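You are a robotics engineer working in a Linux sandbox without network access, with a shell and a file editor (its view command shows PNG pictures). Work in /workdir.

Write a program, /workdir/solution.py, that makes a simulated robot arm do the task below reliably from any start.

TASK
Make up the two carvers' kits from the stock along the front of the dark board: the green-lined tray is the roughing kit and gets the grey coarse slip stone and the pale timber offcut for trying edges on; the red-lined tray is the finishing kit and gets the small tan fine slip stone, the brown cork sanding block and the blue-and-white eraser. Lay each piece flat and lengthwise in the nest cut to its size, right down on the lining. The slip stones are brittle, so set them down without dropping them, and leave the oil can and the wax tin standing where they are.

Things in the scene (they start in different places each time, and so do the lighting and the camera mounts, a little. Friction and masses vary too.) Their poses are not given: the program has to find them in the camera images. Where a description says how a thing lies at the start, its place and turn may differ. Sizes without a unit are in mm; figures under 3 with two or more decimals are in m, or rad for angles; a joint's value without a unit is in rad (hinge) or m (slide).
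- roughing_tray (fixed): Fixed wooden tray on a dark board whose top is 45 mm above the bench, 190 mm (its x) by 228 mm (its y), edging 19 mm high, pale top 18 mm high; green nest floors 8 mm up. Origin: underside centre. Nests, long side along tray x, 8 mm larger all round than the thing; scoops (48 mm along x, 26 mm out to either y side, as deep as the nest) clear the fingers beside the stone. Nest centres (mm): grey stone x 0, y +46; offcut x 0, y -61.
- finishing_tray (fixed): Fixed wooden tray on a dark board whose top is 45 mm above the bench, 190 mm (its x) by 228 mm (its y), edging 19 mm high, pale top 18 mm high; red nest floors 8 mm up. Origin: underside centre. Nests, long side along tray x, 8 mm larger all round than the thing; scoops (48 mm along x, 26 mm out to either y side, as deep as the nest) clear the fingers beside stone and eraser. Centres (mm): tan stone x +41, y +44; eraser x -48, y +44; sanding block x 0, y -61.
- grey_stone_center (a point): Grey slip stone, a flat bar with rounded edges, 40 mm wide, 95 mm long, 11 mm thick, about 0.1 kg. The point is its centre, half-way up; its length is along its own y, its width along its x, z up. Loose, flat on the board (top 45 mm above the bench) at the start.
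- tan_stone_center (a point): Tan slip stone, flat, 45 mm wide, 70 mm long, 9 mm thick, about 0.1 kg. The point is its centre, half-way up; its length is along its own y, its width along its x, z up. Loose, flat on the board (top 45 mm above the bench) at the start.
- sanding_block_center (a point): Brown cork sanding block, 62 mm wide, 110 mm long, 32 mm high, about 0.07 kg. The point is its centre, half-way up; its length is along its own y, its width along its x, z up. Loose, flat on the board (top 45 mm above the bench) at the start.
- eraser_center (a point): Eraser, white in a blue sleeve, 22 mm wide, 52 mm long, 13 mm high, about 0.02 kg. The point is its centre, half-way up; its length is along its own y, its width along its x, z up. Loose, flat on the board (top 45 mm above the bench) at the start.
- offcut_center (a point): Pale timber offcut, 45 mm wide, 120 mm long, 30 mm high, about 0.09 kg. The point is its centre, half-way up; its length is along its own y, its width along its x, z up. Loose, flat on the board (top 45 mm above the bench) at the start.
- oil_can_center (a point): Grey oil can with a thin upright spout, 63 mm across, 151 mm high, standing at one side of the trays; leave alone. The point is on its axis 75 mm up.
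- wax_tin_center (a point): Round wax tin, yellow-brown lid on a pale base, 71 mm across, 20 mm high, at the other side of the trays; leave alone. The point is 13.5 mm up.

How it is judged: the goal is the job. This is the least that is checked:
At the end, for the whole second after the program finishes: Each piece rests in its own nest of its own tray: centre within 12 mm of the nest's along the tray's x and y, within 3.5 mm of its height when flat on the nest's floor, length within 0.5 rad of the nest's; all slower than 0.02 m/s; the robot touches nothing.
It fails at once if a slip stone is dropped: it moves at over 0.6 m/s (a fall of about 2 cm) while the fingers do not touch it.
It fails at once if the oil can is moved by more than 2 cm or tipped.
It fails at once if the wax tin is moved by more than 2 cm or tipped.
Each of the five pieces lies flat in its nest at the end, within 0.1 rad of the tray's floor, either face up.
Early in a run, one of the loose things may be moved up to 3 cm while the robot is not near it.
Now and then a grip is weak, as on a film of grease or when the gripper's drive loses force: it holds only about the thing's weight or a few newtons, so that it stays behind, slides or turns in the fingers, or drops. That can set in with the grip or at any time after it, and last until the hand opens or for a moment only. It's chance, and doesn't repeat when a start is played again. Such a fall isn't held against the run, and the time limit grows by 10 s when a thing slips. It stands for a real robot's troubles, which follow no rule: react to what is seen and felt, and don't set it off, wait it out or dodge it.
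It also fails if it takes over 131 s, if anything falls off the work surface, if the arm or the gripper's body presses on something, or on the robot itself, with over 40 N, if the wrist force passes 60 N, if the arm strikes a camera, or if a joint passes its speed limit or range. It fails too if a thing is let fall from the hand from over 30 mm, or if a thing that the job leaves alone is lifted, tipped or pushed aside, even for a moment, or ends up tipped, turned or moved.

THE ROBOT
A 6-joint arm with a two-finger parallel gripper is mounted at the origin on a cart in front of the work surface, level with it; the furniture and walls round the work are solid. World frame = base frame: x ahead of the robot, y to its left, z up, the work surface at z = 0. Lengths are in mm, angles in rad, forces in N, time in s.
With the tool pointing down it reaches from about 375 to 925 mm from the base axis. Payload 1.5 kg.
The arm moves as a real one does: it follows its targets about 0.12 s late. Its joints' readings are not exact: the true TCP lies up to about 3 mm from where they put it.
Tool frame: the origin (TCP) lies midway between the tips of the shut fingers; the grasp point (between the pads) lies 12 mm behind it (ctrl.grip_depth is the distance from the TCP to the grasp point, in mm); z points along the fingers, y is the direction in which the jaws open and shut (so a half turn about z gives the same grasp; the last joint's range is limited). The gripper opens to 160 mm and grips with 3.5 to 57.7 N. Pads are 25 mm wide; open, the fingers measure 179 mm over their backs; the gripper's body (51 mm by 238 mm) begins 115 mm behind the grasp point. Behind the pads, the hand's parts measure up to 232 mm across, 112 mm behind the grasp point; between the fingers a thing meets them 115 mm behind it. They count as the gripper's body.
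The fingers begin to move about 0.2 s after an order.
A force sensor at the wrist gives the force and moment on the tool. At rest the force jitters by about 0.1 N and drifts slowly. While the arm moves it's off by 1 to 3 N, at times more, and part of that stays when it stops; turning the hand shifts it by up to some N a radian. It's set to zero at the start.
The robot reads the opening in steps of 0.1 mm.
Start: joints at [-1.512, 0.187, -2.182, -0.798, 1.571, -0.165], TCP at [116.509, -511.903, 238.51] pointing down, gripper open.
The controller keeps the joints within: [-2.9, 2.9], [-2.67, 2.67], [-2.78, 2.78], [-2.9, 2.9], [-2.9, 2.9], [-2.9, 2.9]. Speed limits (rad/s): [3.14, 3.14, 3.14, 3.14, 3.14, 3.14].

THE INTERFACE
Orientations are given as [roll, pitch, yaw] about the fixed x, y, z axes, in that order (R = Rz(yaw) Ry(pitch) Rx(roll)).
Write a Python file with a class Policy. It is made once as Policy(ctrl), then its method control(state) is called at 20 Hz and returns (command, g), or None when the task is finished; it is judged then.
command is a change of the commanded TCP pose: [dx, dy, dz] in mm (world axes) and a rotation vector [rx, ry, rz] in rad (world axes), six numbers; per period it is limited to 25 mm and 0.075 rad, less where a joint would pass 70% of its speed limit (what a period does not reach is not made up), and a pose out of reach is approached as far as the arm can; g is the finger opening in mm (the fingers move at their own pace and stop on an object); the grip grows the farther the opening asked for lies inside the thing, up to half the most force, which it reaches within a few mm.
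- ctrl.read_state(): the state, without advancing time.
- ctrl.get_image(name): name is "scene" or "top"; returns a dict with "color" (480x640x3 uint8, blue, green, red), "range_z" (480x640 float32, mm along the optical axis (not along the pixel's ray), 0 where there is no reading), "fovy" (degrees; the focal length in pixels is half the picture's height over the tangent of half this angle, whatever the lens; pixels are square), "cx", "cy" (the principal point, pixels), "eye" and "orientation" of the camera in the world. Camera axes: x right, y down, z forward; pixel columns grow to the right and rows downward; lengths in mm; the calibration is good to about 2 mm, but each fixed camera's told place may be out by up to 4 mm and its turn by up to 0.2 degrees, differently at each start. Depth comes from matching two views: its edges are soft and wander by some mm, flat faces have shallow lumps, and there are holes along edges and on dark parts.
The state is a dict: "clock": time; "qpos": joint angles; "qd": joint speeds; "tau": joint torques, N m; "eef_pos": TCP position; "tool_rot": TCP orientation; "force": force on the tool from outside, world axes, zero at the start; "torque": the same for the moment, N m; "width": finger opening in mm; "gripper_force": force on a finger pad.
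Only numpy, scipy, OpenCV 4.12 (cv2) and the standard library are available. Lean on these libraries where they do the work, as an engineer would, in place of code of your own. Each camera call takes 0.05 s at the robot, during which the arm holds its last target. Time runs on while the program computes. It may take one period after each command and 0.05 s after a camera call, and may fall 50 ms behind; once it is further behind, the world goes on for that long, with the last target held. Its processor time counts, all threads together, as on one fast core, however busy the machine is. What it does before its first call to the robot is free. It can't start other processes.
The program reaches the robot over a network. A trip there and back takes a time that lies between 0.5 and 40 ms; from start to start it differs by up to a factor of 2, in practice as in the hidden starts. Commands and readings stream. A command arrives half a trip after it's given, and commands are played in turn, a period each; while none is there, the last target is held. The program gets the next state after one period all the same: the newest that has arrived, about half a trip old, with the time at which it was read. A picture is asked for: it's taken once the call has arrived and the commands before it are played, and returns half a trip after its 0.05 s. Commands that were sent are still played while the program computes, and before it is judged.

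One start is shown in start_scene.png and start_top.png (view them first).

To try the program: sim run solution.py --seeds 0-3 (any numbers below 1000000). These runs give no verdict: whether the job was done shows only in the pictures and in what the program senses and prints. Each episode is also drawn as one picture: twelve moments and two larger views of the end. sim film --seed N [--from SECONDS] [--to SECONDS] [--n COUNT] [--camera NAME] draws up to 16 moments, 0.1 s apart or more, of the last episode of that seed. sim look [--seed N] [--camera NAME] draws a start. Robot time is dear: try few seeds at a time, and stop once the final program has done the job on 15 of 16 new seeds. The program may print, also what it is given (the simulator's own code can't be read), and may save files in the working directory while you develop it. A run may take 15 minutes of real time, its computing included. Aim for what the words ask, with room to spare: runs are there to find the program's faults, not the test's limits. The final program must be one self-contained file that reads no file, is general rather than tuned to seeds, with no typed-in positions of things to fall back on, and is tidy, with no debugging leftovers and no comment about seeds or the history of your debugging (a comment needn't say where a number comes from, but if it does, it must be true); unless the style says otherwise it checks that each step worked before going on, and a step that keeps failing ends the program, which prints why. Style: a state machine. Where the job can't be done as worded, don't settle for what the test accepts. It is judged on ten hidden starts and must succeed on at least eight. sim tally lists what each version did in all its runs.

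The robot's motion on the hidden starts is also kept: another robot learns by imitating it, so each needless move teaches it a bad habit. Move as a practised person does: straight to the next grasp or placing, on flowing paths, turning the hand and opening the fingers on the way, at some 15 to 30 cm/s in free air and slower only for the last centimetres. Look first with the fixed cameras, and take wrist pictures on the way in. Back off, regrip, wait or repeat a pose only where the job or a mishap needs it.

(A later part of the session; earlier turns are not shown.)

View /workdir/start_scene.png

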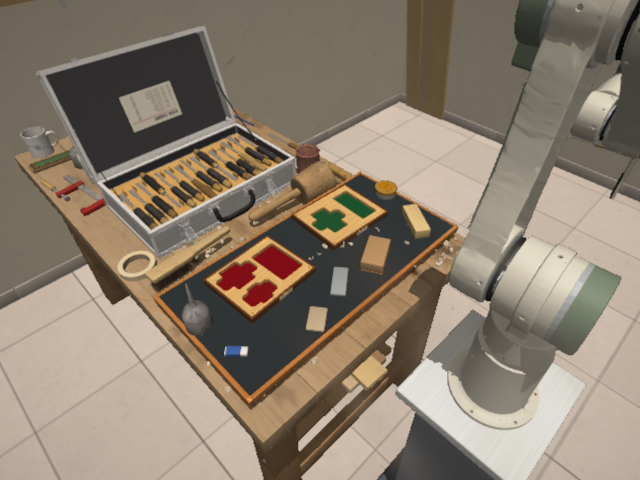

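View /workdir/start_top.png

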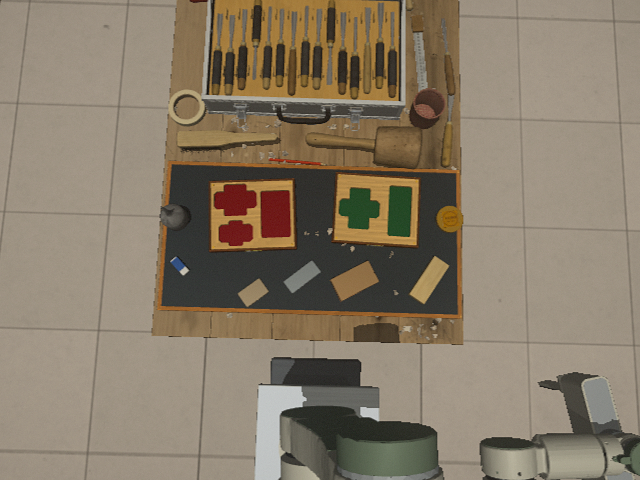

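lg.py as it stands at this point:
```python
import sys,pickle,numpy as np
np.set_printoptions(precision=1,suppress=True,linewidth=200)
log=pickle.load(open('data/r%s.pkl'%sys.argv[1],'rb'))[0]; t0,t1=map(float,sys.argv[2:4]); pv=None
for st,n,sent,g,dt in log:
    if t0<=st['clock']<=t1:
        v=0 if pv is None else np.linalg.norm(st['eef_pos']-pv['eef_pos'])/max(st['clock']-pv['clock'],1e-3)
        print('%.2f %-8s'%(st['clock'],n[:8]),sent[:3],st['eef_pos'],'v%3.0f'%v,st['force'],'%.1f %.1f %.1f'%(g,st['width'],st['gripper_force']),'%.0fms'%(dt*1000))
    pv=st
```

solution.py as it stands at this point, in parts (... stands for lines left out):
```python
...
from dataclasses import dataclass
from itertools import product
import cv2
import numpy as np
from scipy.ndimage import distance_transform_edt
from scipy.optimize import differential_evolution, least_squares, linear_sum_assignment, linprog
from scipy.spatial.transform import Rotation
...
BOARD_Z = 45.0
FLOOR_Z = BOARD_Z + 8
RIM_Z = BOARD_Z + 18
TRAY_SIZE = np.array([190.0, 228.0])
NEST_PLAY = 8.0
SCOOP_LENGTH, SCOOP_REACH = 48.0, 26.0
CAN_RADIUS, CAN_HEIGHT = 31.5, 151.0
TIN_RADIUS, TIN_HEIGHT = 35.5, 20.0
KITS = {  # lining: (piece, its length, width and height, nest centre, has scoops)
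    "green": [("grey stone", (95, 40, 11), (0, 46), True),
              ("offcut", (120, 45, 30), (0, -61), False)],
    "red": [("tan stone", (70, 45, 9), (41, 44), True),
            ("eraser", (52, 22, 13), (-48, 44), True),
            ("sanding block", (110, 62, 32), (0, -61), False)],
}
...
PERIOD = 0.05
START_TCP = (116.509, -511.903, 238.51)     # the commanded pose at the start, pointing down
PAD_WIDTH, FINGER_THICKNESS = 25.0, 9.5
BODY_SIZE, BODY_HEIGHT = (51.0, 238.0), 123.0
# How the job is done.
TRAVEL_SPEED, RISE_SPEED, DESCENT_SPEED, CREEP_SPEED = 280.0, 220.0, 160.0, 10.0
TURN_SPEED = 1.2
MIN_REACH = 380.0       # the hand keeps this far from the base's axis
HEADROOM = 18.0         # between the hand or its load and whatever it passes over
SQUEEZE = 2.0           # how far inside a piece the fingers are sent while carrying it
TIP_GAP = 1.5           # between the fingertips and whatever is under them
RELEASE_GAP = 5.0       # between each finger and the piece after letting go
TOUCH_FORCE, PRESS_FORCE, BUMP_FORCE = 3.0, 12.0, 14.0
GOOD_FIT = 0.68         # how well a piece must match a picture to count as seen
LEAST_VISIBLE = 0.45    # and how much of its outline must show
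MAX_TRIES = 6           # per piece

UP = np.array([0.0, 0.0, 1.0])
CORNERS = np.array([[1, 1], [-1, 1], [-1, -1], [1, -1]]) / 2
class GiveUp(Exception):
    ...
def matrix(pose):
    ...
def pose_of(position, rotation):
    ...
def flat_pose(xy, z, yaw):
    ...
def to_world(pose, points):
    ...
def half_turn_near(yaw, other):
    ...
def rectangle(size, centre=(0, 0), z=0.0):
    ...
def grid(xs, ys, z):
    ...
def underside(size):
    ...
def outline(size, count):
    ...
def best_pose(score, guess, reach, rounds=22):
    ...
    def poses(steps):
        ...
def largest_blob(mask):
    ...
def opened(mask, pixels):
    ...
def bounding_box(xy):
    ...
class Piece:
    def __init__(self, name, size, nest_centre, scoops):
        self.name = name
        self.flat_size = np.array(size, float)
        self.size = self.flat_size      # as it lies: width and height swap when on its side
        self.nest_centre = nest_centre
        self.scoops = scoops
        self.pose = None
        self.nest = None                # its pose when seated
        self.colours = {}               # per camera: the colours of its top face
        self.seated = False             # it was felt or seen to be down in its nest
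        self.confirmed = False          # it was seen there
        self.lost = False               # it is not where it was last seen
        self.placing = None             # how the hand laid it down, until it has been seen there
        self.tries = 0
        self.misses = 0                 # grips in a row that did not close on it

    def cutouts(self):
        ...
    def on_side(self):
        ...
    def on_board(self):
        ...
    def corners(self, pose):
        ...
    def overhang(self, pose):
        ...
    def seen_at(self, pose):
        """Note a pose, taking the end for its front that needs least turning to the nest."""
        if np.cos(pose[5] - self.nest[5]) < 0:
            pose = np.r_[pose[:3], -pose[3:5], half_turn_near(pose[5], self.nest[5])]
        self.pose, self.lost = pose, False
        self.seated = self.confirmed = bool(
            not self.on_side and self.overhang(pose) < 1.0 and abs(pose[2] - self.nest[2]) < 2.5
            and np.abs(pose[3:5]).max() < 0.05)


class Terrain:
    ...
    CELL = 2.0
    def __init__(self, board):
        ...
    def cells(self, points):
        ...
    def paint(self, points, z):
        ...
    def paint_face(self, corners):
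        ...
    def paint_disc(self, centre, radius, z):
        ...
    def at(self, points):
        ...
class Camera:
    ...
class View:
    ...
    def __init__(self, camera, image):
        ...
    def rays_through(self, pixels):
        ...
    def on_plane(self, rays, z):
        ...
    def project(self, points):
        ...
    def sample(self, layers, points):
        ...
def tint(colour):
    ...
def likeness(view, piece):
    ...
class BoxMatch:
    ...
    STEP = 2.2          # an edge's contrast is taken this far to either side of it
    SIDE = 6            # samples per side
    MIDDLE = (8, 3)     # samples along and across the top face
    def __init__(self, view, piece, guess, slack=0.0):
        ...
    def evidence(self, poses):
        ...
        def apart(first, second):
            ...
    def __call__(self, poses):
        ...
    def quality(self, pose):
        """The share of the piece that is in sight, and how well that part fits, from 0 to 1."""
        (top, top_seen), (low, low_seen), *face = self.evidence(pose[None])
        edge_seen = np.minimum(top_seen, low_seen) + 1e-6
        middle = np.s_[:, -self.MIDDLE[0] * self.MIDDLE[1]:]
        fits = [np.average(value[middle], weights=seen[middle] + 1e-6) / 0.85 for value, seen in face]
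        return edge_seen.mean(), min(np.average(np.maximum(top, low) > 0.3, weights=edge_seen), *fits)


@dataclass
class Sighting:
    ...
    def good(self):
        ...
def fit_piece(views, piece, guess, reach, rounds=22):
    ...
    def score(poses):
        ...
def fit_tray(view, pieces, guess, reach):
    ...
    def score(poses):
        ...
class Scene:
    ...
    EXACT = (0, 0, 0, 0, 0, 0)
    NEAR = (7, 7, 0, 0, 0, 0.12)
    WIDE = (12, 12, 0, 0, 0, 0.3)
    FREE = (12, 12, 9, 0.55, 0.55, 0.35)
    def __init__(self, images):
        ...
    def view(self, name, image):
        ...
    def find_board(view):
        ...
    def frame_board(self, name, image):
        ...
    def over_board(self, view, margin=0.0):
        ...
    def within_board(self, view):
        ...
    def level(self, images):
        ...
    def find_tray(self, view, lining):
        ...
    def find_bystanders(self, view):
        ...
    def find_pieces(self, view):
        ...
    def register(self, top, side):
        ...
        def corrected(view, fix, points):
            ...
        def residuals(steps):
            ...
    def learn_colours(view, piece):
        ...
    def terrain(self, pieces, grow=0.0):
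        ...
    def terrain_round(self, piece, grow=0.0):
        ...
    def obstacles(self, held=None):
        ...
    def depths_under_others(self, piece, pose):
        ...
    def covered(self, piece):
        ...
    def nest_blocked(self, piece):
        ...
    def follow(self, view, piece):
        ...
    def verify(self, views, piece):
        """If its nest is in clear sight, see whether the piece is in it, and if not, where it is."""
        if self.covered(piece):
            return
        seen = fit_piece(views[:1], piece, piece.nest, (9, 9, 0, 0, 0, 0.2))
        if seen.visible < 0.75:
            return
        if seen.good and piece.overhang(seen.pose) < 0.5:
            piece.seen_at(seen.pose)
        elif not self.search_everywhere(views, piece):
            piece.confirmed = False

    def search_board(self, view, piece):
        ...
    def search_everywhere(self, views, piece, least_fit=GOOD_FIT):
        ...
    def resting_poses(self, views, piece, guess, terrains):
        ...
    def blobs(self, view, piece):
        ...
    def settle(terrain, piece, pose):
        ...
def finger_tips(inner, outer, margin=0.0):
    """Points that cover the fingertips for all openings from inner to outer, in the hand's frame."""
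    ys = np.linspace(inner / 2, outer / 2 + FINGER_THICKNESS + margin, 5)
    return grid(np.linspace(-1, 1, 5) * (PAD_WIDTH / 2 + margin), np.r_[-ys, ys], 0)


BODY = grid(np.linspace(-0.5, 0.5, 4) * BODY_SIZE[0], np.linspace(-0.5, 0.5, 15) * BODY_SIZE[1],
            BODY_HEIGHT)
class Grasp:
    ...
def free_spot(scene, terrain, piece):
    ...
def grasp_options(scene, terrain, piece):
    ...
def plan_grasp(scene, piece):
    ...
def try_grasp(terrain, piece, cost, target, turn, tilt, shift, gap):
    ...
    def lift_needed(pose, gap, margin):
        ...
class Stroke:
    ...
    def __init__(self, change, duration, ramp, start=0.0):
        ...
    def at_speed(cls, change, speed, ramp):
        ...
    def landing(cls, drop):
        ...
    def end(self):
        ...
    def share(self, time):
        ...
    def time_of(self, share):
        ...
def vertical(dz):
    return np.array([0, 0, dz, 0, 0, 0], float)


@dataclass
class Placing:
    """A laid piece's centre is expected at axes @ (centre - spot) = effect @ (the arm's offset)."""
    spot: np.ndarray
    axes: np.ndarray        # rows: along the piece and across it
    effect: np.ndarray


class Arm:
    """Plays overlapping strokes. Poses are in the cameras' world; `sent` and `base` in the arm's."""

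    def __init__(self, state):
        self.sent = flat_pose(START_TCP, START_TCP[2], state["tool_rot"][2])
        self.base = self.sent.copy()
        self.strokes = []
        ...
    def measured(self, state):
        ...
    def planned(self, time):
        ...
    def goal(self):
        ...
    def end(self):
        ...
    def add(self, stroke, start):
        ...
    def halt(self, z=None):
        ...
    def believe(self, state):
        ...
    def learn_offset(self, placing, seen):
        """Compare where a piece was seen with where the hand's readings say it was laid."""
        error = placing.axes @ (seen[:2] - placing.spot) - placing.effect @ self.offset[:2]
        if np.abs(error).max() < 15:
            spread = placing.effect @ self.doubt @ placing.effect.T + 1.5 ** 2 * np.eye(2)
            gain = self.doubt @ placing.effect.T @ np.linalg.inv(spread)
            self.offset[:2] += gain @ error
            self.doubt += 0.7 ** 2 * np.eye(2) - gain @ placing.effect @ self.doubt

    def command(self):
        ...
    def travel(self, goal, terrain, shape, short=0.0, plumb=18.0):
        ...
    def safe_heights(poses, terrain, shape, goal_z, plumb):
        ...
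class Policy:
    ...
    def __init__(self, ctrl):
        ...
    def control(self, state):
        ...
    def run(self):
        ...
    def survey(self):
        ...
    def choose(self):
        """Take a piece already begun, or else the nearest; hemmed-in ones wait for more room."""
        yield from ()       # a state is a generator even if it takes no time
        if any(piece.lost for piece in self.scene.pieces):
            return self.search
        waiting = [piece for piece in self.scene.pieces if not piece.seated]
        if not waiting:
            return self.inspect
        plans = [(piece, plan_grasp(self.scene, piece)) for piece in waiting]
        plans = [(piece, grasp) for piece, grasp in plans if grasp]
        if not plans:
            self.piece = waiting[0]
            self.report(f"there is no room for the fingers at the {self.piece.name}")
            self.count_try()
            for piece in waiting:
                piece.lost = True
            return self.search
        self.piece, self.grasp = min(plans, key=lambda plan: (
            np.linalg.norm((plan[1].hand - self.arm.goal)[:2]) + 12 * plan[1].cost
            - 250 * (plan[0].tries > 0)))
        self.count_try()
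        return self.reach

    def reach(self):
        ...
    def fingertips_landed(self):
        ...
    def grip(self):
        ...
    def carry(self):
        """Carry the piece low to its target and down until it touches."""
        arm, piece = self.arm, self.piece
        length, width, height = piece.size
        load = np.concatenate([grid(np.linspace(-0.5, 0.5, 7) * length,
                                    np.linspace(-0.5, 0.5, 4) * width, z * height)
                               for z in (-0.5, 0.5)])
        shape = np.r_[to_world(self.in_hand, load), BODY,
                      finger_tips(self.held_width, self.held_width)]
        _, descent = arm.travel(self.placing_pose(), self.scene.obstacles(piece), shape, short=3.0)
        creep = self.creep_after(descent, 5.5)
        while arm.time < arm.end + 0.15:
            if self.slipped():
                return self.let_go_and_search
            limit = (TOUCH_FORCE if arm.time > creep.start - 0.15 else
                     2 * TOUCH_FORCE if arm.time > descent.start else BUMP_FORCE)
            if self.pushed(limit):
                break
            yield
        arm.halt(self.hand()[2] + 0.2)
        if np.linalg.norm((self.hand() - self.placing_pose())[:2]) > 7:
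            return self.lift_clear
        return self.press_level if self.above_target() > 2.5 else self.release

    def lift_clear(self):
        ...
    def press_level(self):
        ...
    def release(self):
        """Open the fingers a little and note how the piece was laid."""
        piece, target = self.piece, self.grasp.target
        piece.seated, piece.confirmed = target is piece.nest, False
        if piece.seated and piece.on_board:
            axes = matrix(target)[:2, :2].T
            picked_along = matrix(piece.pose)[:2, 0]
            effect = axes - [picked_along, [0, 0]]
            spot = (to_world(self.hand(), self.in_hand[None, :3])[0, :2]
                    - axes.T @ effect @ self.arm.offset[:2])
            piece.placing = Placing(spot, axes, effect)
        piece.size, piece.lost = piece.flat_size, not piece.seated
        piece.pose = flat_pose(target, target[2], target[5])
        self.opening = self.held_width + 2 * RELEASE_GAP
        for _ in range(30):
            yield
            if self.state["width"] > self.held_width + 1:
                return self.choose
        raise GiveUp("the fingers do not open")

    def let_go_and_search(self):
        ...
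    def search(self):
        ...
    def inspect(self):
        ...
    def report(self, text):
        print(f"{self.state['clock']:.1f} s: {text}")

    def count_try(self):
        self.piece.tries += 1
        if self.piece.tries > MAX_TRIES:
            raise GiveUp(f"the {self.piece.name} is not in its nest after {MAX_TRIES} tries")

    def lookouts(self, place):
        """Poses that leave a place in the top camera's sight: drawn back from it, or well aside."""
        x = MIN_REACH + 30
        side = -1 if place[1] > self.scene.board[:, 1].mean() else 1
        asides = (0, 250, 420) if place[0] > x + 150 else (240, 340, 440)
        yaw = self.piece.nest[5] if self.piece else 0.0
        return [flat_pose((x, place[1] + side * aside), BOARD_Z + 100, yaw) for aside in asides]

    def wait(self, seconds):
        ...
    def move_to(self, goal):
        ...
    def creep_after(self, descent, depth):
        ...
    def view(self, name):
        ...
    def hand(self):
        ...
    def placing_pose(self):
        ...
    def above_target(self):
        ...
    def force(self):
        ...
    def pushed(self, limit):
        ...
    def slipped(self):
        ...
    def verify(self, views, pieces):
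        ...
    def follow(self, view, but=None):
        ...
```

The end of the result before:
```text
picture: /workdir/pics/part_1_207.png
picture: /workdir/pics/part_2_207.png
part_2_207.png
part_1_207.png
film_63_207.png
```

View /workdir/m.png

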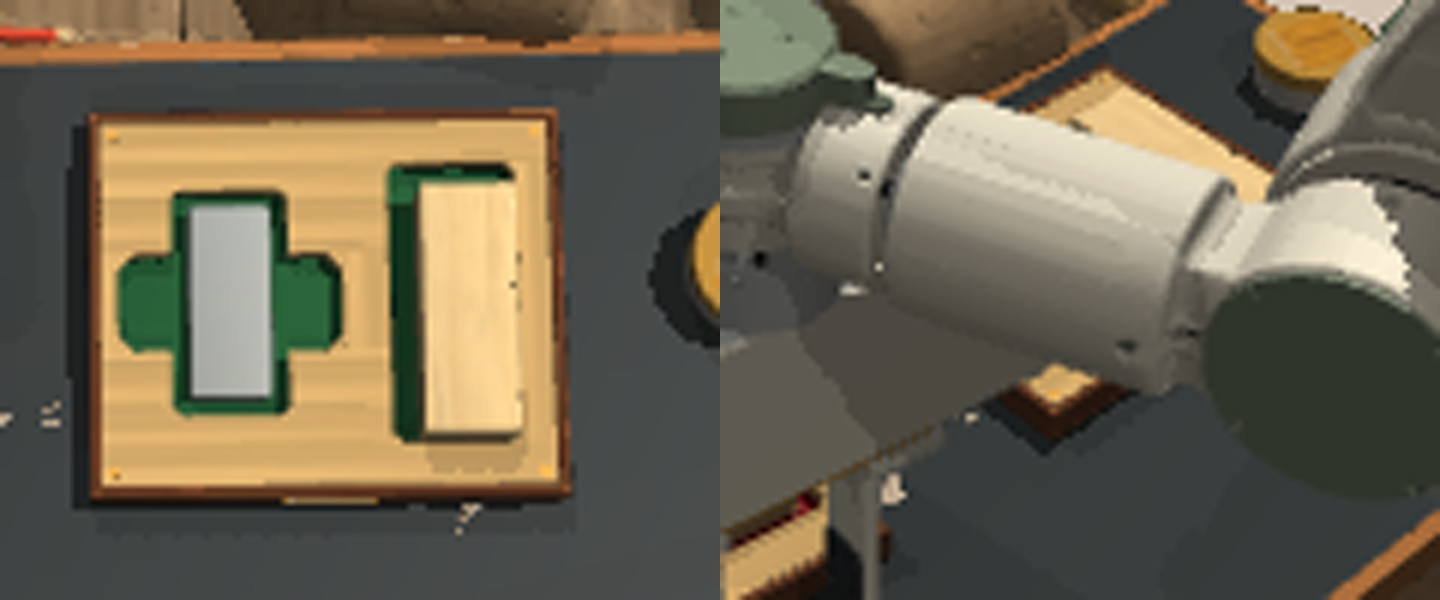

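```bash
cd /workdir && sim run dev.py --seeds 207
```

View /workdir/pics/part_1_207.png

```text
seed 207: ran (31.41 s, 0.38 s of it while the program computed)
  peaks (forces smoothed over 0.04 s; joint_speed as a share of its limit): {'wrist_N': 20.19, 'joint_speed': 0.43}
  printed:
    0.0 reach offcut [ 387.91 -279.08   61.      0.      0.     -1.55] cost 0 open 71 
          held 44.9 F 28.8 inhand [-0.2 -0.  -1.3] offz 0.0
          5.2 early 7.3 F 28.8
    5.2 s: the offcut touched 7 mm early
          5.9 early 0.8 F 28.8
    6.2 reach grey stone [436.66  -7.81  46.5    0.     0.     0.98] cost 0 open 66 
          seen offcut err [-7.6 -5.3] off [-2.4 -4.7  0.2] vis 0.96 fit 1.00
          held 39.8 F 28.9 inhand [5.4 0.  4.3] offz 0.2
          11.3 early -0.5 F 28.9
    11.6 reach eraser [ 457.22 -206.73   49.12   -0.      0.15   -1.47] cost 9 open 48 
          seen grey stone err [ 1.  -0.2] off [-1.9 -5.1  0.2] vis 1.00 fit 1.00
          held 21.0 F 28.9 inhand [-0.6 -0.   2.1] offz 0.2
          17.5 early -0.5 F 28.9
    17.7 reach sanding block [415.09 195.72  63.     0.     0.    -1.53] cost 0 open 88 
          held 62.4 F 28.8 inhand [ 0.1 -0.  -2.3] offz 0.2
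          23.0 early -0.4 F 28.8
    23.3 reach tan stone [408.29 311.15  46.5    0.     0.    -0.25] cost 0 open 71 
          seen eraser err [1.2 1. ] off [-1.5 -4.6  0.2] vis 1.00 fit 1.00
          seen sanding block err [2.1 0.3] off [-0.7 -4.3  0.2] vis 0.96 fit 0.87
          held 44.6 F 28.8 inhand [-1.1 -0.   2.9] offz 0.2
          28.1 early -0.5 F 28.8
          seen tan stone err [-0.4 -0.2] off [-0.7 -4.4  0.2] vis 1.00 fit 1.00
    29.9 s: both kits are made up
    KEY 29068 [('grey', [1.2, -0.27, -0.01]), ('offc', [-6.84, -5.12, -0.02]), ('tan ', [0.48, 0.0, -0.0]), ('eras', [1.9, 0.86, -0.02]), ('sand', [3.19, 0.63, -0.01])]
seed 207 drawn, picture: /workdir/pics/film_64_207.png
1 run
```

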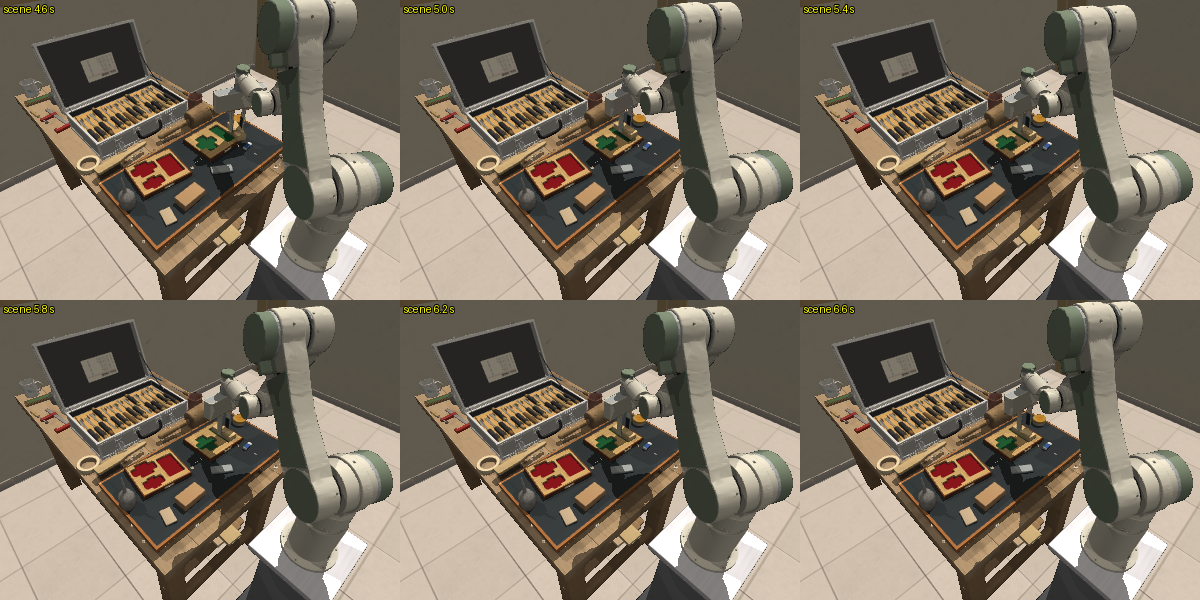

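```bash
cd /workdir && python lg.py 29068 4.8 6.5; cat > dep.py <<'E'
import pickle,sys,numpy as np,solution as S
np.set_printoptions(precision=1,suppress=True,linewidth=200)
log,ims,ev,cams=pickle.load(open('data/r%s.pkl'%sys.argv[1],'rb'))
fix=lambda im: dict(im,range_z=im['range_z'].astype('f4'))
sc=S.Scene({n:fix(im) for _,n,im in ims[:2]})
for i,n,im in ims[2:]:
    v=sc.view(n,fix(im))
    for p in sc.pieces:
        if sys.argv[2] not in p.name: continue
        s=S.fit_piece([v],p,p.nest,(9,9,0,0,0,.2))
        if s.visible<.6 or s.fit<.6: continue
        pts=S.to_world(s.pose[None],S.grid(np.linspace(-1,1,6)*(p.size[0]/2-10),np.linspace(-1,1,5)*(p.size[1]/2-10),p.size[2]/2))
        h=(v.sample(v.height,pts)[0]-pts[0,:,2]).reshape(6,5).mean(1)
        print('%.1f'%log[min(i,len(log)-1)][0]['clock'],n,(s.pose-p.nest)[:2],'over %.1f'%p.overhang(s.pose),h)
E
python dep.py 29068 offcut
```

```text
4.80 carry    [ 593.6 -180.3   90.2] [ 577.2 -187.1   99.8] v152 [-0.2  1.6 -0.2] 42.9 44.9 28.8 0ms
4.85 carry    [ 595.2 -179.5   85.8] [ 583.1 -184.6   98.3] v133 [ 0.6  1.3 -1.1] 42.9 44.9 28.8 1ms
4.90 carry    [ 595.8 -179.2   82. ] [ 587.5 -182.5   95.3] v114 [ 0.4  0.9 -0.3] 42.9 44.9 28.8 0ms
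4.95 carry    [ 596.  -179.1   79.3] [ 590.  -180.7   90.9] v108 [-0.1  0.5 -1.2] 42.9 44.9 28.8 0ms
5.00 carry    [ 596.  -179.1   77.5] [ 591.4 -179.5   86. ] v105 [-0.   0.5 -1.5] 42.9 44.9 28.8 0ms
5.05 carry    [ 596.  -179.1   76.2] [ 592.1 -178.9   81.5] v 91 [-0.   1.  -1.7] 42.9 44.9 28.8 0ms
5.10 carry    [ 596.  -179.1   74.9] [ 592.4 -178.7   78. ] v 69 [-0.2  1.4 -0.2] 42.9 44.9 28.8 0ms
5.15 press_le [ 596.  -179.1   76.7] [ 593.4 -179.2   76.7] v 35 [-1.1  1.2  4.4] 42.9 44.9 28.8 0ms
5.20 press_le [ 596.  -179.1   76.1] [ 594.7 -179.8   76.3] v 30 [-0.9  0.5  5.4] 42.9 44.9 28.8 0ms
5.25 press_le [ 596.  -179.1   75.4] [ 595.2 -180.    75.9] v 14 [-0.   0.4  4.3] 42.9 44.9 28.9 0ms
5.30 press_le [ 596.  -179.1   74.6] [ 595.3 -180.    76.2] v  5 [-1.5  0.5  3.3] 42.9 44.9 28.9 0ms
5.35 press_le [ 596.  -179.1   73.9] [ 595.6 -179.9   76.2] v  6 [-0.2  0.2  2.3] 42.9 44.9 28.8 0ms
5.40 press_le [ 596.  -179.1   73.1] [ 595.7 -179.9   76.1] v  3 [-0.4 -0.3  2.2] 42.9 44.9 28.8 0ms
5.45 press_le [ 596.  -179.1   72.4] [ 595.9 -179.3   75.4] v 19 [ 0.2  0.4 -0.5] 42.9 44.9 28.8 0ms
5.50 press_le [ 596.  -179.1   71.6] [ 595.7 -178.8   74.2] v 26 [ 0.2  0.2 -1.2] 42.9 44.9 28.8 0ms
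5.55 press_le [ 596.  -179.1   70.9] [ 595.7 -178.9   73.4] v 16 [ 0.  -0.2 -0.8] 42.9 44.9 28.8 0ms
5.60 press_le [ 596.  -179.1   70.1] [ 595.7 -178.9   72.5] v 18 [ 0.1  0.2 -0.9] 42.9 44.9 28.8 0ms
5.65 press_le [ 596.  -179.1   69.6] [ 595.7 -178.8   71.6] v 17 [ 0.2  0.7 -1. ] 42.9 44.9 28.8 0ms
5.70 press_le [ 596.  -179.1   69.5] [ 595.7 -178.8   70.9] v 15 [ 0.1  0.6 -1.3] 42.9 44.9 28.8 0ms
5.75 press_le [ 596.  -179.1   69.5] [ 595.8 -178.9   70.2] v 13 [-1.   0.8  1.7] 42.9 44.9 28.8 0ms
5.80 press_le [ 596.  -179.1   69.5] [ 596.3 -179.2   70.2] v 11 [-0.4  0.3  1.8] 42.9 44.9 28.8 0ms
5.85 press_le [ 596.  -179.1   69.5] [ 596.5 -179.3   70.1] v  4 [-1.   0.7  2.9] 42.9 44.9 28.9 0ms
5.90 release  [ 596.  -179.1   70.3] [ 596.6 -179.3   70.1] v  2 [-0.9  0.6  2.4] 54.9 44.9 28.8 0ms
5.95 release  [ 596.  -179.1   70.3] [ 596.6 -179.3   70.1] v  0 [-0.6  0.4  2.5] 54.9 44.9 28.9 0ms
6.00 release  [ 596.  -179.1   70.3] [ 596.6 -179.3   70.1] v  0 [-0.6  0.6  2.3] 54.9 44.9 28.9 0ms
6.05 release  [ 596.  -179.1   70.3] [ 596.6 -179.3   70.2] v  0 [-0.2  0.5  1.8] 54.9 44.9 28.8 0ms
6.10 release  [ 596.  -179.1   70.3] [ 596.6 -179.3   70.2] v  1 [0.3 0.3 1.1] 54.9 44.9 28.9 0ms
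6.15 reach    [ 596.  -179.1   70.6] [ 595.9 -179.3   69.9] v 15 [-0.4  0.3 -0.1] 54.9 48.1 0.0 9ms
6.20 reach    [ 596.  -179.1   72.4] [ 595.3 -179.1   69.3] v 18 [-0.6  0.2 -0.7] 54.9 52.5 0.0 0ms
6.25 reach    [ 596.  -179.1   76.4] [ 595.5 -179.1   69.5] v  5 [-0.5  0.3 -0.3] 54.9 54.0 0.0 0ms
6.30 reach    [ 596.  -179.1   82.6] [ 595.5 -179.1   69.9] v  9 [-0.   0.1 -0.5] 54.9 54.6 0.0 0ms
6.35 reach    [ 595.7 -178.8   89.9] [ 594.8 -178.9   70.7] v 22 [-0.1  0.  -1.2] 54.9 54.8 0.0 0ms
6.40 reach    [ 594.7 -177.7   96.7] [ 594.1 -178.5   73.3] v 54 [ 0.1  0.5 -2.3] 54.9 54.8 0.0 0ms
6.45 reach    [ 592.6 -175.5  101.7] [ 593.9 -178.4   78.5] v105 [-0.2  0.6 -2.2] 54.9 54.8 0.0 0ms
6.50 reach    [ 589.2 -171.8  104.3] [ 594.4 -178.5   86.1] v151 [-0.6  0.5 -1.6] 54.9 54.8 0.0 0ms
8.8 top [-7.2 -5.6] over -0.8 [-0.8 -1.2 -1.3 -0.9  0.5  0.6]
13.0 scene [-6.5 -3.3] over -0.6 [12.2  0.7 -2.2 -1.1 -0.8 -2. ]
14.0 top [-6.7 -5. ] over -1.0 [-0.2  0.  -0.1  0.1 -0.9 -2. ]
20.2 top [-7.  -4.9] over -0.7 [-1.5  1.  -0.5 -1.4 -1.3 -1.3]
25.4 top [-6.9 -5. ] over -0.6 [-0.1 -0.8 -0.9 -1.1 -2.1 -0.3]
29.9 top [-6.9 -5.1] over -0.6 [ 1.2  1.1  2.  -0.7 -2.1 -1.9]
```

```bash
cd /workdir && cp solution.py sol_v9.py && python - <<'E'
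s=open('solution.py').read()
def r(a,b):
    global s
    assert s.count(a)==1,a
    s=s.replace(a,b)
r('''        self.lost = False               # it is not where it was last seen
''','''        self.stopped_high = False       # the hand did not get right down with it
        self.lost = False               # it is not where it was last seen
''')
r('''        self.seated = self.confirmed = bool(
            not self.on_side and self.overhang(pose) < 1.0 and abs(pose[2] - self.nest[2]) < 2.5
''','''        leeway = -WALL_GAP if self.stopped_high else 1.0
        self.seated = self.confirmed = bool(
            not self.on_side and self.overhang(pose) < leeway and abs(pose[2] - self.nest[2]) < 2.5
''')
r('''RELEASE_GAP = 5.0 ''','''WALL_GAP = 2.0          # a piece seen closer than this to its nest's wall may be up on the rim
RELEASE_GAP = 5.0 ''')
r('piece.overhang(seen.pose) < 0.5:','piece.overhang(seen.pose) < -WALL_GAP:')
r('''        piece.seated, piece.confirmed = target is piece.nest, False
''','''        piece.seated, piece.confirmed = target is piece.nest, False
        piece.stopped_high = self.above_target() > 2.5
''')
r('''        self.piece, self.grasp = min(plans, key=lambda plan: (
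            np.linalg.norm((plan[1].hand - self.arm.goal)[:2]) + 12 * plan[1].cost
            - 250 * (plan[0].tries > 0)))
''','''        self.piece, self.grasp = min(plans, key=lambda plan: self.effort(*plan))
''')
r('''    def lookouts(self, place):
''','''    def effort(self, piece, grasp):
        """What it costs to take this piece next, in mm of travel.

        Until a laid piece has shown the hand's offset, a big turn would magnify that offset.
        """
        first = not any(other.seated for other in self.scene.pieces)
        big_turn = max(0, abs(piece.pose[5] - piece.nest[5]) - 0.8)
        return (np.linalg.norm((grasp.hand - self.arm.goal)[:2]) + 12 * grasp.cost
                + 500 * first * big_turn - 250 * (piece.tries > 0))

    def lookouts(self, place):
''')
r('''        fits = [np.average(value[middle], weights=seen[middle] + 1e-6) / 0.85 for value, seen in face]
        return edge_seen.mean(), min(np.average(np.maximum(top, low) > 0.3, weights=edge_seen), *fits)
''','''        fits = [np.average(value[middle], weights=seen[middle] + 1e-6) / 0.85
                for value, seen in face]
        edge_fit = np.average(np.maximum(top, low) > 0.3, weights=edge_seen)
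        return edge_seen.mean(), min(edge_fit, *fits)
''')
open('solution.py','w').write(s)
E
awk 'length>100{print FILENAME": "FNR": "length}' solution.py; cat dev3.py
cat > ver.py <<'E'
import pickle,sys,time,numpy as np,solution as S
np.set_printoptions(precision=2,suppress=True,linewidth=200)
log,ims,ev,cams=pickle.load(open('data/r%s.pkl'%sys.argv[1],'rb'))
fix=lambda im: dict(im,range_z=im['range_z'].astype('f4'))
sc=S.Scene({n:fix(im) for _,n,im in ims[:2]})
p=[p for p in sc.pieces if sys.argv[2] in p.name][0]
for i,n,im in ims[2:]:
    if n!='top': continue
    v=sc.view(n,fix(im)); p.pose=p.nest.copy(); p.seated=True; p.confirmed=False
    t=time.process_time(); sc.verify([v],p)
    print('%.1f'%log[min(i,len(log)-1)][0]['clock'],p.seated,p.confirmed,p.pose-p.nest,'%.1f'%p.overhang(p.pose),'%.0f ms'%(1000*(time.process_time()-t)))
E
python ver.py 29068 offcut
```

```text
solution.py: 665: 101
solution.py: 766: 101
solution.py: 916: 101
import sys, pickle, time, os, numpy as np
sys.path.insert(0,'/workdir')
import solution as S
class Ctrl:
    def __init__(s,c,o): s.c=c; s.o=o; s.grip_depth=c.grip_depth
    def read_state(s): return s.c.read_state()
    def get_image(s,n):
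        im=s.c.get_image(n); s.o.ims.append((len(s.o.log),n,dict(im,range_z=im['range_z'].astype('f2')))) if len(s.o.ims)<38 else s.o.ims.append(s.o.ims[-1]); return im
class Policy(S.Policy):
    def __init__(s,c):
        s.log=[]; s.ims=[]; s.ev=[]; s.name='survey'; s.pics=[]
        super().__init__(Ctrl(c,s))
        of=S.fit_piece
        def fp(views,piece,guess,reach,rounds=22):
            r=of(views,piece,guess,reach,rounds); s.ev.append((len(s.ims),[v.name for v in views],piece.name,piece.size,guess,reach,r.pose,r.visible,r.fit,r.score)); return r
        S.fit_piece=fp
        ol=s.arm.learn_offset
        def lo(pl,seen): er=pl.axes@(seen[:2]-pl.spot)-pl.effect@s.arm.offset[:2]; ol(pl,seen); print('      seen',s.ev[-1][2],'err',er.round(1),'off',s.arm.offset[:3].round(1),'vis %.2f fit %.2f'%s.ev[-1][7:9])
        s.arm.learn_offset=lo
    def run(s):
        cur=s.survey
        try:
            while cur:
                s.name=cur.__name__; s.enter()
                cur=yield from cur()
        except S.GiveUp as r: s.report('giving up %s'%r)
    def enter(s):
        t=s.state['clock']; n=s.name
        if n=='reach': print('%.1f reach'%t,s.piece.name,s.grasp.hand.round(2),'cost %.0f open %.0f'%(s.grasp.cost,s.grasp.opening),'' if s.grasp.target is s.piece.nest else 'RESTAGE')
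        if n=='carry': print('      held %.1f F %.1f inhand %s offz %.1f'%(s.held_width,s.state['gripper_force'],s.in_hand[:3].round(1),s.arm.offset[2]))
        if n in('release','press_level'): print('      %.1f early %.1f F %.1f'%(t,s.hand()[2]-s.placing_pose()[2],s.state['gripper_force']))
        if n=='search': print('%.1f search'%t)
    def tweak(s,c): return c
    def control(s,st):
        t=time.process_time(); c=super().control(st)
        if c is not None: c=s.tweak(c)
        s.log.append((st,s.name,s.arm.sent.copy(),s.opening,time.process_time()-t))
        if c is None:
            key='%d'%abs(s.ims[0][2]['eye'][0]*100); print('KEY',key,[(p.name[:4],(p.pose-p.nest)[[0,1,5]].round(2).tolist()) for p in s.scene.pieces] if s.scene else '')
            pickle.dump((s.log,s.ims,s.ev,{k:(c.fix,c.depth_gain,c.window) for k,c in s.scene.cameras.items()} if s.scene else None),open('/workdir/data/r%s.pkl'%key,'wb'))
        return c
np.set_printoptions(suppress=True,linewidth=200)

import zlib
_e=Policy.enter
def enter(s):
    if not hasattr(s,'rng'):
        s.rng=np.random.default_rng(int(time.time()*1e3)%2**31+os.getpid()); s.done=set(); s.drop=None; s.n=0
    if s.name=='carry' and s.piece.name not in s.done and s.n<3 and s.rng.random()<PROB:
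        s.done.add(s.piece.name); s.n+=1
        if s.rng.random()<PDROP: s.drop=s.rng.uniform(.15,1.0); s.p0=s.arm.goal[:2].copy(); s.fired=False
        else:
            a=s.rng.integers(4); d=[(12,0),(-12,0),(0,12),(0,-12)][a]; s.in_hand[:2]+=d; s.noplace=True; print('  INJECT shift',d)
    if s.name in('let_go_and_search','release'): s.drop=None
    if s.name=='choose' and getattr(s,'noplace',False): s.piece.placing=None; s.noplace=False
    _e(s)
def tweak(s,c):
    if s.name=='carry' and getattr(s,'drop',None):
        tot=np.linalg.norm(s.grasp.target[:2]-s.p0); f=np.linalg.norm(s.arm.planned(s.arm.time+.12)[:2]-s.p0)/tot
        if not s.fired and f>s.drop*.97: s.fired=True; s.k=3; print('  INJECT drop',s.piece.name,'%.2f'%s.drop,'t %.1f'%s.state['clock'])
        if s.fired and s.k>0: s.k-=1; return c[0],s.held_width+5
    return c
Policy.enter=enter; Policy.tweak=tweak
PROB=.8; PDROP=.7
2.8 True False [0. 0. 0. 0. 0. 0.] -8.0 38 ms
8.8 True True [-7.2  -5.63  0.    0.    0.   -0.  ] -0.8 238 ms
14.0 True True [-6.68 -5.12  0.    0.    0.   -0.02] -0.9 309 ms
20.2 True True [-7.02 -4.83  0.    0.    0.   -0.02] -0.6 286 ms
25.4 True True [-6.92 -4.98  0.    0.    0.   -0.02] -0.6 366 ms
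29.9 True True [-6.99 -5.04  0.    0.    0.   -0.02] -0.5 560 ms
```

```bash
cd /workdir && python - <<'E'
s=open('solution.py').read()
L=s.split('\n')
for i in (664,765,915): print(L[i])
s=s.replace('"""If its nest is in clear sight, see whether the piece is in it, and if not, where it is."""','"""If its nest is in clear sight, see whether the piece is in it or where else it is."""')
s=s.replace('"""Points that cover the fingertips for all openings from inner to outer, in the hand\'s frame."""','"""Points in the hand\'s frame that cover the fingertips at openings from inner to outer."""')
s=s.replace('"""Plays overlapping strokes. Poses are in the cameras\' world; `sent` and `base` in the arm\'s."""','"""Plays overlapping strokes. Poses are in the cameras\' world, `sent` and `base` the arm\'s."""')
open('solution.py','w').write(s)
E
awk 'length>100{print FILENAME": "FNR": "length}' solution.py
cp dev.py dev5.py; cat >> dev5.py <<'E'

_pp=S.Policy.placing_pose
def pp(s):
    p=_pp(s)
    if s.piece.tries==1 and any(o.seated for o in s.scene.pieces if o is not s.piece):
        k=s.scene.pieces.index(s.piece)
        d=[(9,0),(-9,0),(-9.3,0),(9.3,0),(0,9)][k]
        p=p.copy(); p[:2]+=S.matrix(s.piece.nest)[:2,:2]@d
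    return p
Policy.placing_pose=pp
E
sim run dev5.py --seeds 207,14 || sim run dev5.py --seeds 14-15
```

```text
        """If its nest is in clear sight, see whether the piece is in it, and if not, where it is."""
    """Points that cover the fingertips for all openings from inner to outer, in the hand's frame."""
    """Plays overlapping strokes. Poses are in the cameras' world; `sent` and `base` in the arm's."""
seed 207: ran (47.11 s, 1.4 s of it while the program computed)
  peaks (forces smoothed over 0.04 s; joint_speed as a share of its limit): {'wrist_N': 18.96, 'joint_speed': 0.42}
  printed:
    0.0 reach grey stone [436.59  -7.39  46.5    0.     0.     0.97] cost 0 open 66 
    4.2 s: the offcut has been moved
          held 39.8 F 28.8 inhand [ 0.  -0.   4.3] offz 0.2
          6.7 early -0.5 F 28.9
    6.9 reach offcut [ 401.78 -272.22   61.      0.      0.     -1.55] cost 0 open 71 
          seen grey stone err [ 3.  -4.8] off [-0.2 -3.8  0.2] vis 1.00 fit 1.00
          held 44.9 F 28.8 inhand [-4.  -0.  -1.3] offz 0.2
          12.0 early 8.5 F 28.8
    12.0 s: the offcut touched 8 mm early
          12.7 early 3.8 F 28.9
    12.9 reach eraser [ 457.   -206.27   49.12    0.      0.15   -1.46] cost 9 open 48 
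          seen offcut err [-5.6 -0.8] off [-3.6 -4.9  0.2] vis 1.00 fit 0.27
    15.4 s: the offcut is not down in its nest
          held 21.0 F 28.8 inhand [-0.8  0.   2. ] offz 0.2
          18.4 early 8.4 F 28.9
    18.4 s: the eraser touched 8 mm early
          18.4 early 8.4 F 28.9
    18.7 reach sanding block [415.08 195.85  63.     0.     0.    -1.52] cost 0 open 88 
          held 62.4 F 28.8 inhand [ 0.1 -0.  -2.3] offz 0.2
          23.3 early 9.4 F 28.9
    23.3 s: the sanding block touched 9 mm early
          23.4 early 9.3 F 28.9
    23.6 reach offcut [ 583.28 -180.53   74.18   -0.      0.09    0.  ] cost 0 open 71 
          seen eraser err [-11.3   2.4] off [-8.8 -5.2  0.2] vis 1.00 fit 0.92
          seen sanding block err [8.7 1.1] off [-5.6 -4.1  0.2] vis 1.00 fit 0.09
    26.1 s: the sanding block is not down in its nest
          held 44.9 F 28.8 inhand [ 1.6 -0.  -1.2] offz 0.2
          27.9 early 0.5 F 28.8
    28.1 reach sanding block [607.56 154.6   75.96   0.18   0.    -0.14] cost 0 open 88 
          held 62.4 F 28.8 inhand [-0.3 -0.  -2.4] offz 0.2
          32.5 early -0.3 F 28.8
    32.8 reach tan stone [408.35 311.06  46.5    0.     0.    -0.24] cost 0 open 71 
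          held 44.6 F 28.8 inhand [-0.  -0.   2.8] offz 0.2
          36.9 early 8.5 F 28.8
    36.9 s: the tan stone touched 9 mm early
          37.7 early 3.2 F 28.9
          seen tan stone err [-2.8  0.9] off [-5.6 -3.9  0.2] vis 1.00 fit 0.97
    39.5 s: the tan stone is not down in its nest
    39.5 reach tan stone [653.09 245.7   54.5    0.     0.    -0.14] cost 4 open 71 
          held 44.7 F 28.8 inhand [-6.2  0.   2.7] offz 0.2
          43.8 early 0.0 F 29.7
    45.6 s: both kits are made up
    KEY 29068 [('grey', [2.93, -4.82, 0.01]), ('offc', [0.26, -0.88, -0.0]), ('tan ', [0.66, 0.01, -0.0]), ('eras', [-3.91, 0.93, 0.08]), ('sand', [-0.14, 0.59, -0.01])]
seed 14: ran (38.35 s, 2.27 s of it while the program computed)
  peaks (forces smoothed over 0.04 s; joint_speed as a share of its limit): {'wrist_N': 18.46, 'joint_speed': 0.39}
  printed:
    0.0 reach tan stone [ 390.67 -239.03   46.5     0.      0.      0.05] cost 0 open 71 
          held 44.7 F 28.8 inhand [-0.1  0.   3.2] offz 0.2
          6.2 early -0.6 F 28.8
    6.5 reach eraser [435.67 -79.04  46.5    0.     0.     0.4 ] cost 0 open 48 
    7.6 s: the sanding block has been moved
          seen tan stone err [-0.6  2.4] off [0.2 1.9 0.2] vis 1.00 fit 1.00
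          held 21.2 F 28.9 inhand [-1.2 -0.   4.7] offz 0.2
          10.6 early 0.6 F 28.9
    10.8 reach grey stone [424.63  24.03  46.5    0.     0.     0.55] cost 0 open 66 
          seen eraser err [-1.4  0.4] off [-0.3  2.5  0.2] vis 1.00 fit 0.22
          held 39.8 F 28.8 inhand [-0.1 -0.   3.7] offz 0.2
          15.5 early 0.1 F 28.9
    15.7 reach offcut [422.45 169.1   61.     0.     0.     0.73] cost 0 open 71 
          seen grey stone err [ 0.5 -0.2] off [-0.1  2.3  0.2] vis 1.00 fit 0.78
          held 44.9 F 28.8 inhand [-0.3  0.  -1.3] offz 0.2
          19.7 early 8.6 F 28.9
    19.7 s: the offcut touched 9 mm early
          20.3 early 4.7 F 28.9
    20.5 reach sanding block [423.41 323.16  63.     0.     0.     0.87] cost 0 open 88 
          seen offcut err [-0.2 -1.1] off [-0.7  2.1  0.2] vis 1.00 fit 0.25
    22.8 s: the offcut is not down in its nest
          held 62.4 F 28.8 inhand [ 0.3 -0.  -2.3] offz 0.2
          25.8 early 9.6 F 28.9
    25.8 s: the sanding block touched 10 mm early
          25.8 early 9.6 F 28.9
    26.0 reach offcut [595.28 121.14  69.     0.     0.    -0.14] cost 0 open 71 
          seen sanding block err [2.2 0. ] off [0.8 1.6 0.2] vis 1.00 fit 0.12
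    28.2 s: the sanding block is not down in its nest
          held 44.9 F 28.8 inhand [-1.8  0.  -1.3] offz 0.2
          30.0 early -0.0 F 28.8
    30.2 reach sanding block [ 605.18 -149.84   75.95    0.18    0.     -0.15] cost 0 open 88 
          held 62.4 F 28.8 inhand [-0.2 -0.  -2.3] offz 0.2
          34.4 early -0.2 F 28.8
    36.0 s: both kits are made up
    KEY 29899 [('grey', [7.53, -0.64, 0.0]), ('offc', [-0.01, 0.42, -0.01]), ('tan ', [0.34, 2.13, -0.01]), ('eras', [5.91, -0.24, -0.02]), ('sand', [-1.1, 0.51, 0.01])]
seed 14 drawn, picture: /workdir/pics/film_66_14.png
seed 207 drawn, picture: /workdir/pics/film_66_207.png
2 run
```

```bash
cd /workdir && python - <<'E'
s=open('solution.py').read()
def r(a,b):
    global s
    assert s.count(a)==1,a
    s=s.replace(a,b)
r('''    effect: np.ndarray

''','''    effect: np.ndarray
    scatter: float          # how far off that may be; more if it may have slid off the rim

''')
r("placing.effect.T + 1.5 ** 2 * np.eye(2)","placing.effect.T + placing.scatter ** 2 * np.eye(2)")
r("Placing(spot, axes, effect)","Placing(spot, axes, effect, 4.0 if piece.stopped_high else 1.5)")
r("self.above_target() > 2.5\n","self.above_target() > DOWN_WITHIN\n")
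r("if self.above_target() > 2.5 else","if self.above_target() > DOWN_WITHIN else")
r("WALL_GAP = 2.0 ","DOWN_WITHIN = 2.5       # a piece this near to its target's height counts as down\nWALL_GAP = 2.0 ")
r('''            not self.on_side and self.overhang(pose) < leeway and abs(pose[2] - self.nest[2]) < 2.5
            and np.abs(pose[3:5]).max() < 0.05)''','''            not self.on_side and self.overhang(pose) < leeway
            and abs(pose[2] - self.nest[2]) < DOWN_WITHIN and np.abs(pose[3:5]).max() < 0.05)''')
open('solution.py','w').write(s)
E
awk 'length>100{print FILENAME": "FNR": "length}' solution.py; python -c "import solution"
python -c "
import cv2,numpy as np
o=[cv2.resize(cv2.imread(f)[675+140:675+270,170:420],None,fx=5,fy=5,interpolation=cv2.INTER_CUBIC) for f in ('pics/film_66_207.png','pics/film_66_14.png')]
cv2.imwrite('m.png',np.vstack(o))"; python dep.py 29068 eraser; python dep.py 29899 eraser; python dep.py 29899 grey
```

View /workdir/m.png

```text
solution.py: 971: 102
20.0 scene [2.3 1.1] over -4.2 [-4.2  0.9  2.6  3.3  4.4  4.7]
25.1 scene [2.6 1.1] over -4.0 [-3.8 -0.   2.2  4.2  5.9  6.9]
26.1 top [-3.8  1. ] over -3.3 [-13.3  -9.9  -2.2  -0.2   0.4   1.9]
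29.6 scene [3.6 1. ] over -3.8 [-3.7 -0.2  2.2  3.5  4.9  6.6]
30.6 top [-3.1  1. ] over -4.2 [-13.   -7.5  -2.1  -0.8  -0.3   0.1]
34.9 top [-3.6  1.4] over -3.7 [-10.9  -5.8   0.4   2.2   3.1   3.4]
39.5 top [-3.8  1. ] over -3.3 [-10.2  -6.2  -0.4   1.4   2.9   4.9]
41.0 scene [4.1 1.1] over -3.0 [-4.7  1.1  3.3  3.9  5.1  7. ]
45.6 top [-3.9  0.9] over -3.2 [-12.   -5.6   0.2   0.9   2.8   4. ]
12.7 top [ 7.4 -0.8] over -0.6 [-3.7 -2.4 -3.7 -2.7 -2.6 -2.4]
17.9 top [ 6.5 -0.4] over -1.4 [-3.5 -3.3 -3.2 -4.5 -2.8 -1.7]
22.8 top [ 6.3 -0.4] over -1.5 [-2.4 -2.3 -2.6 -1.8 -2.3 -1.9]
27.3 scene [2.4 1.8] over -4.1 [-5.  -4.2 -2.8 -1.7 -0.7 -0.9]
28.2 top [ 6.7 -0.7] over -1.2 [-3.3 -3.2 -2.  -1.8  1.   0.5]
31.5 scene [1.6 3.5] over -1.7 [-3.  -1.7 -2.  -1.6 -1.5 -1.9]
32.5 top [ 6.8 -0.3] over -1.0 [-3.4 -4.7 -4.1 -2.3 -0.3 -0.9]
36.0 top [ 6.3 -0.6] over -1.5 [-2.6 -2.  -1.7 -2.3 -2.5 -3.9]
36.0 scene [2.8 1.4] over -4.2 [-3.9 -2.6 -1.8 -0.5  0.  -1. ]
16.8 scene [2.1 1.6] over -4.6 [-2.1 -0.7 -1.8 -1.9 -2.  -1.5]
17.9 top [ 7.9 -0.9] over 0.1 [ 0.5 -0.4 -0.3 -2.  -1.4 -1. ]
22.8 top [ 8.1 -1.3] over 0.6 [ 1.1  1.5  1.2  1.1  0.3 -2.3]
27.3 scene [1.8 1.5] over -6.1 [-4.1 -2.  -1.5 -1.5 -2.  -2.1]
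31.5 scene [2.3 0.9] over -5.8 [-1.6  0.3 -0.2 -0.2  0.1  0.2]
32.5 top [ 7.9 -1. ] over 0.1 [-0.   1.6  1.4  2.2  1.3  0.1]
36.0 top [ 8. -1.] over 0.2 [ 0.2  1.2  1.2  2.4  1.2 -2.2]
36.0 scene [2.5 1.1] over -5.6 [-2.6 -1.2 -2.4 -2.1 -1.6 -2.2]
```

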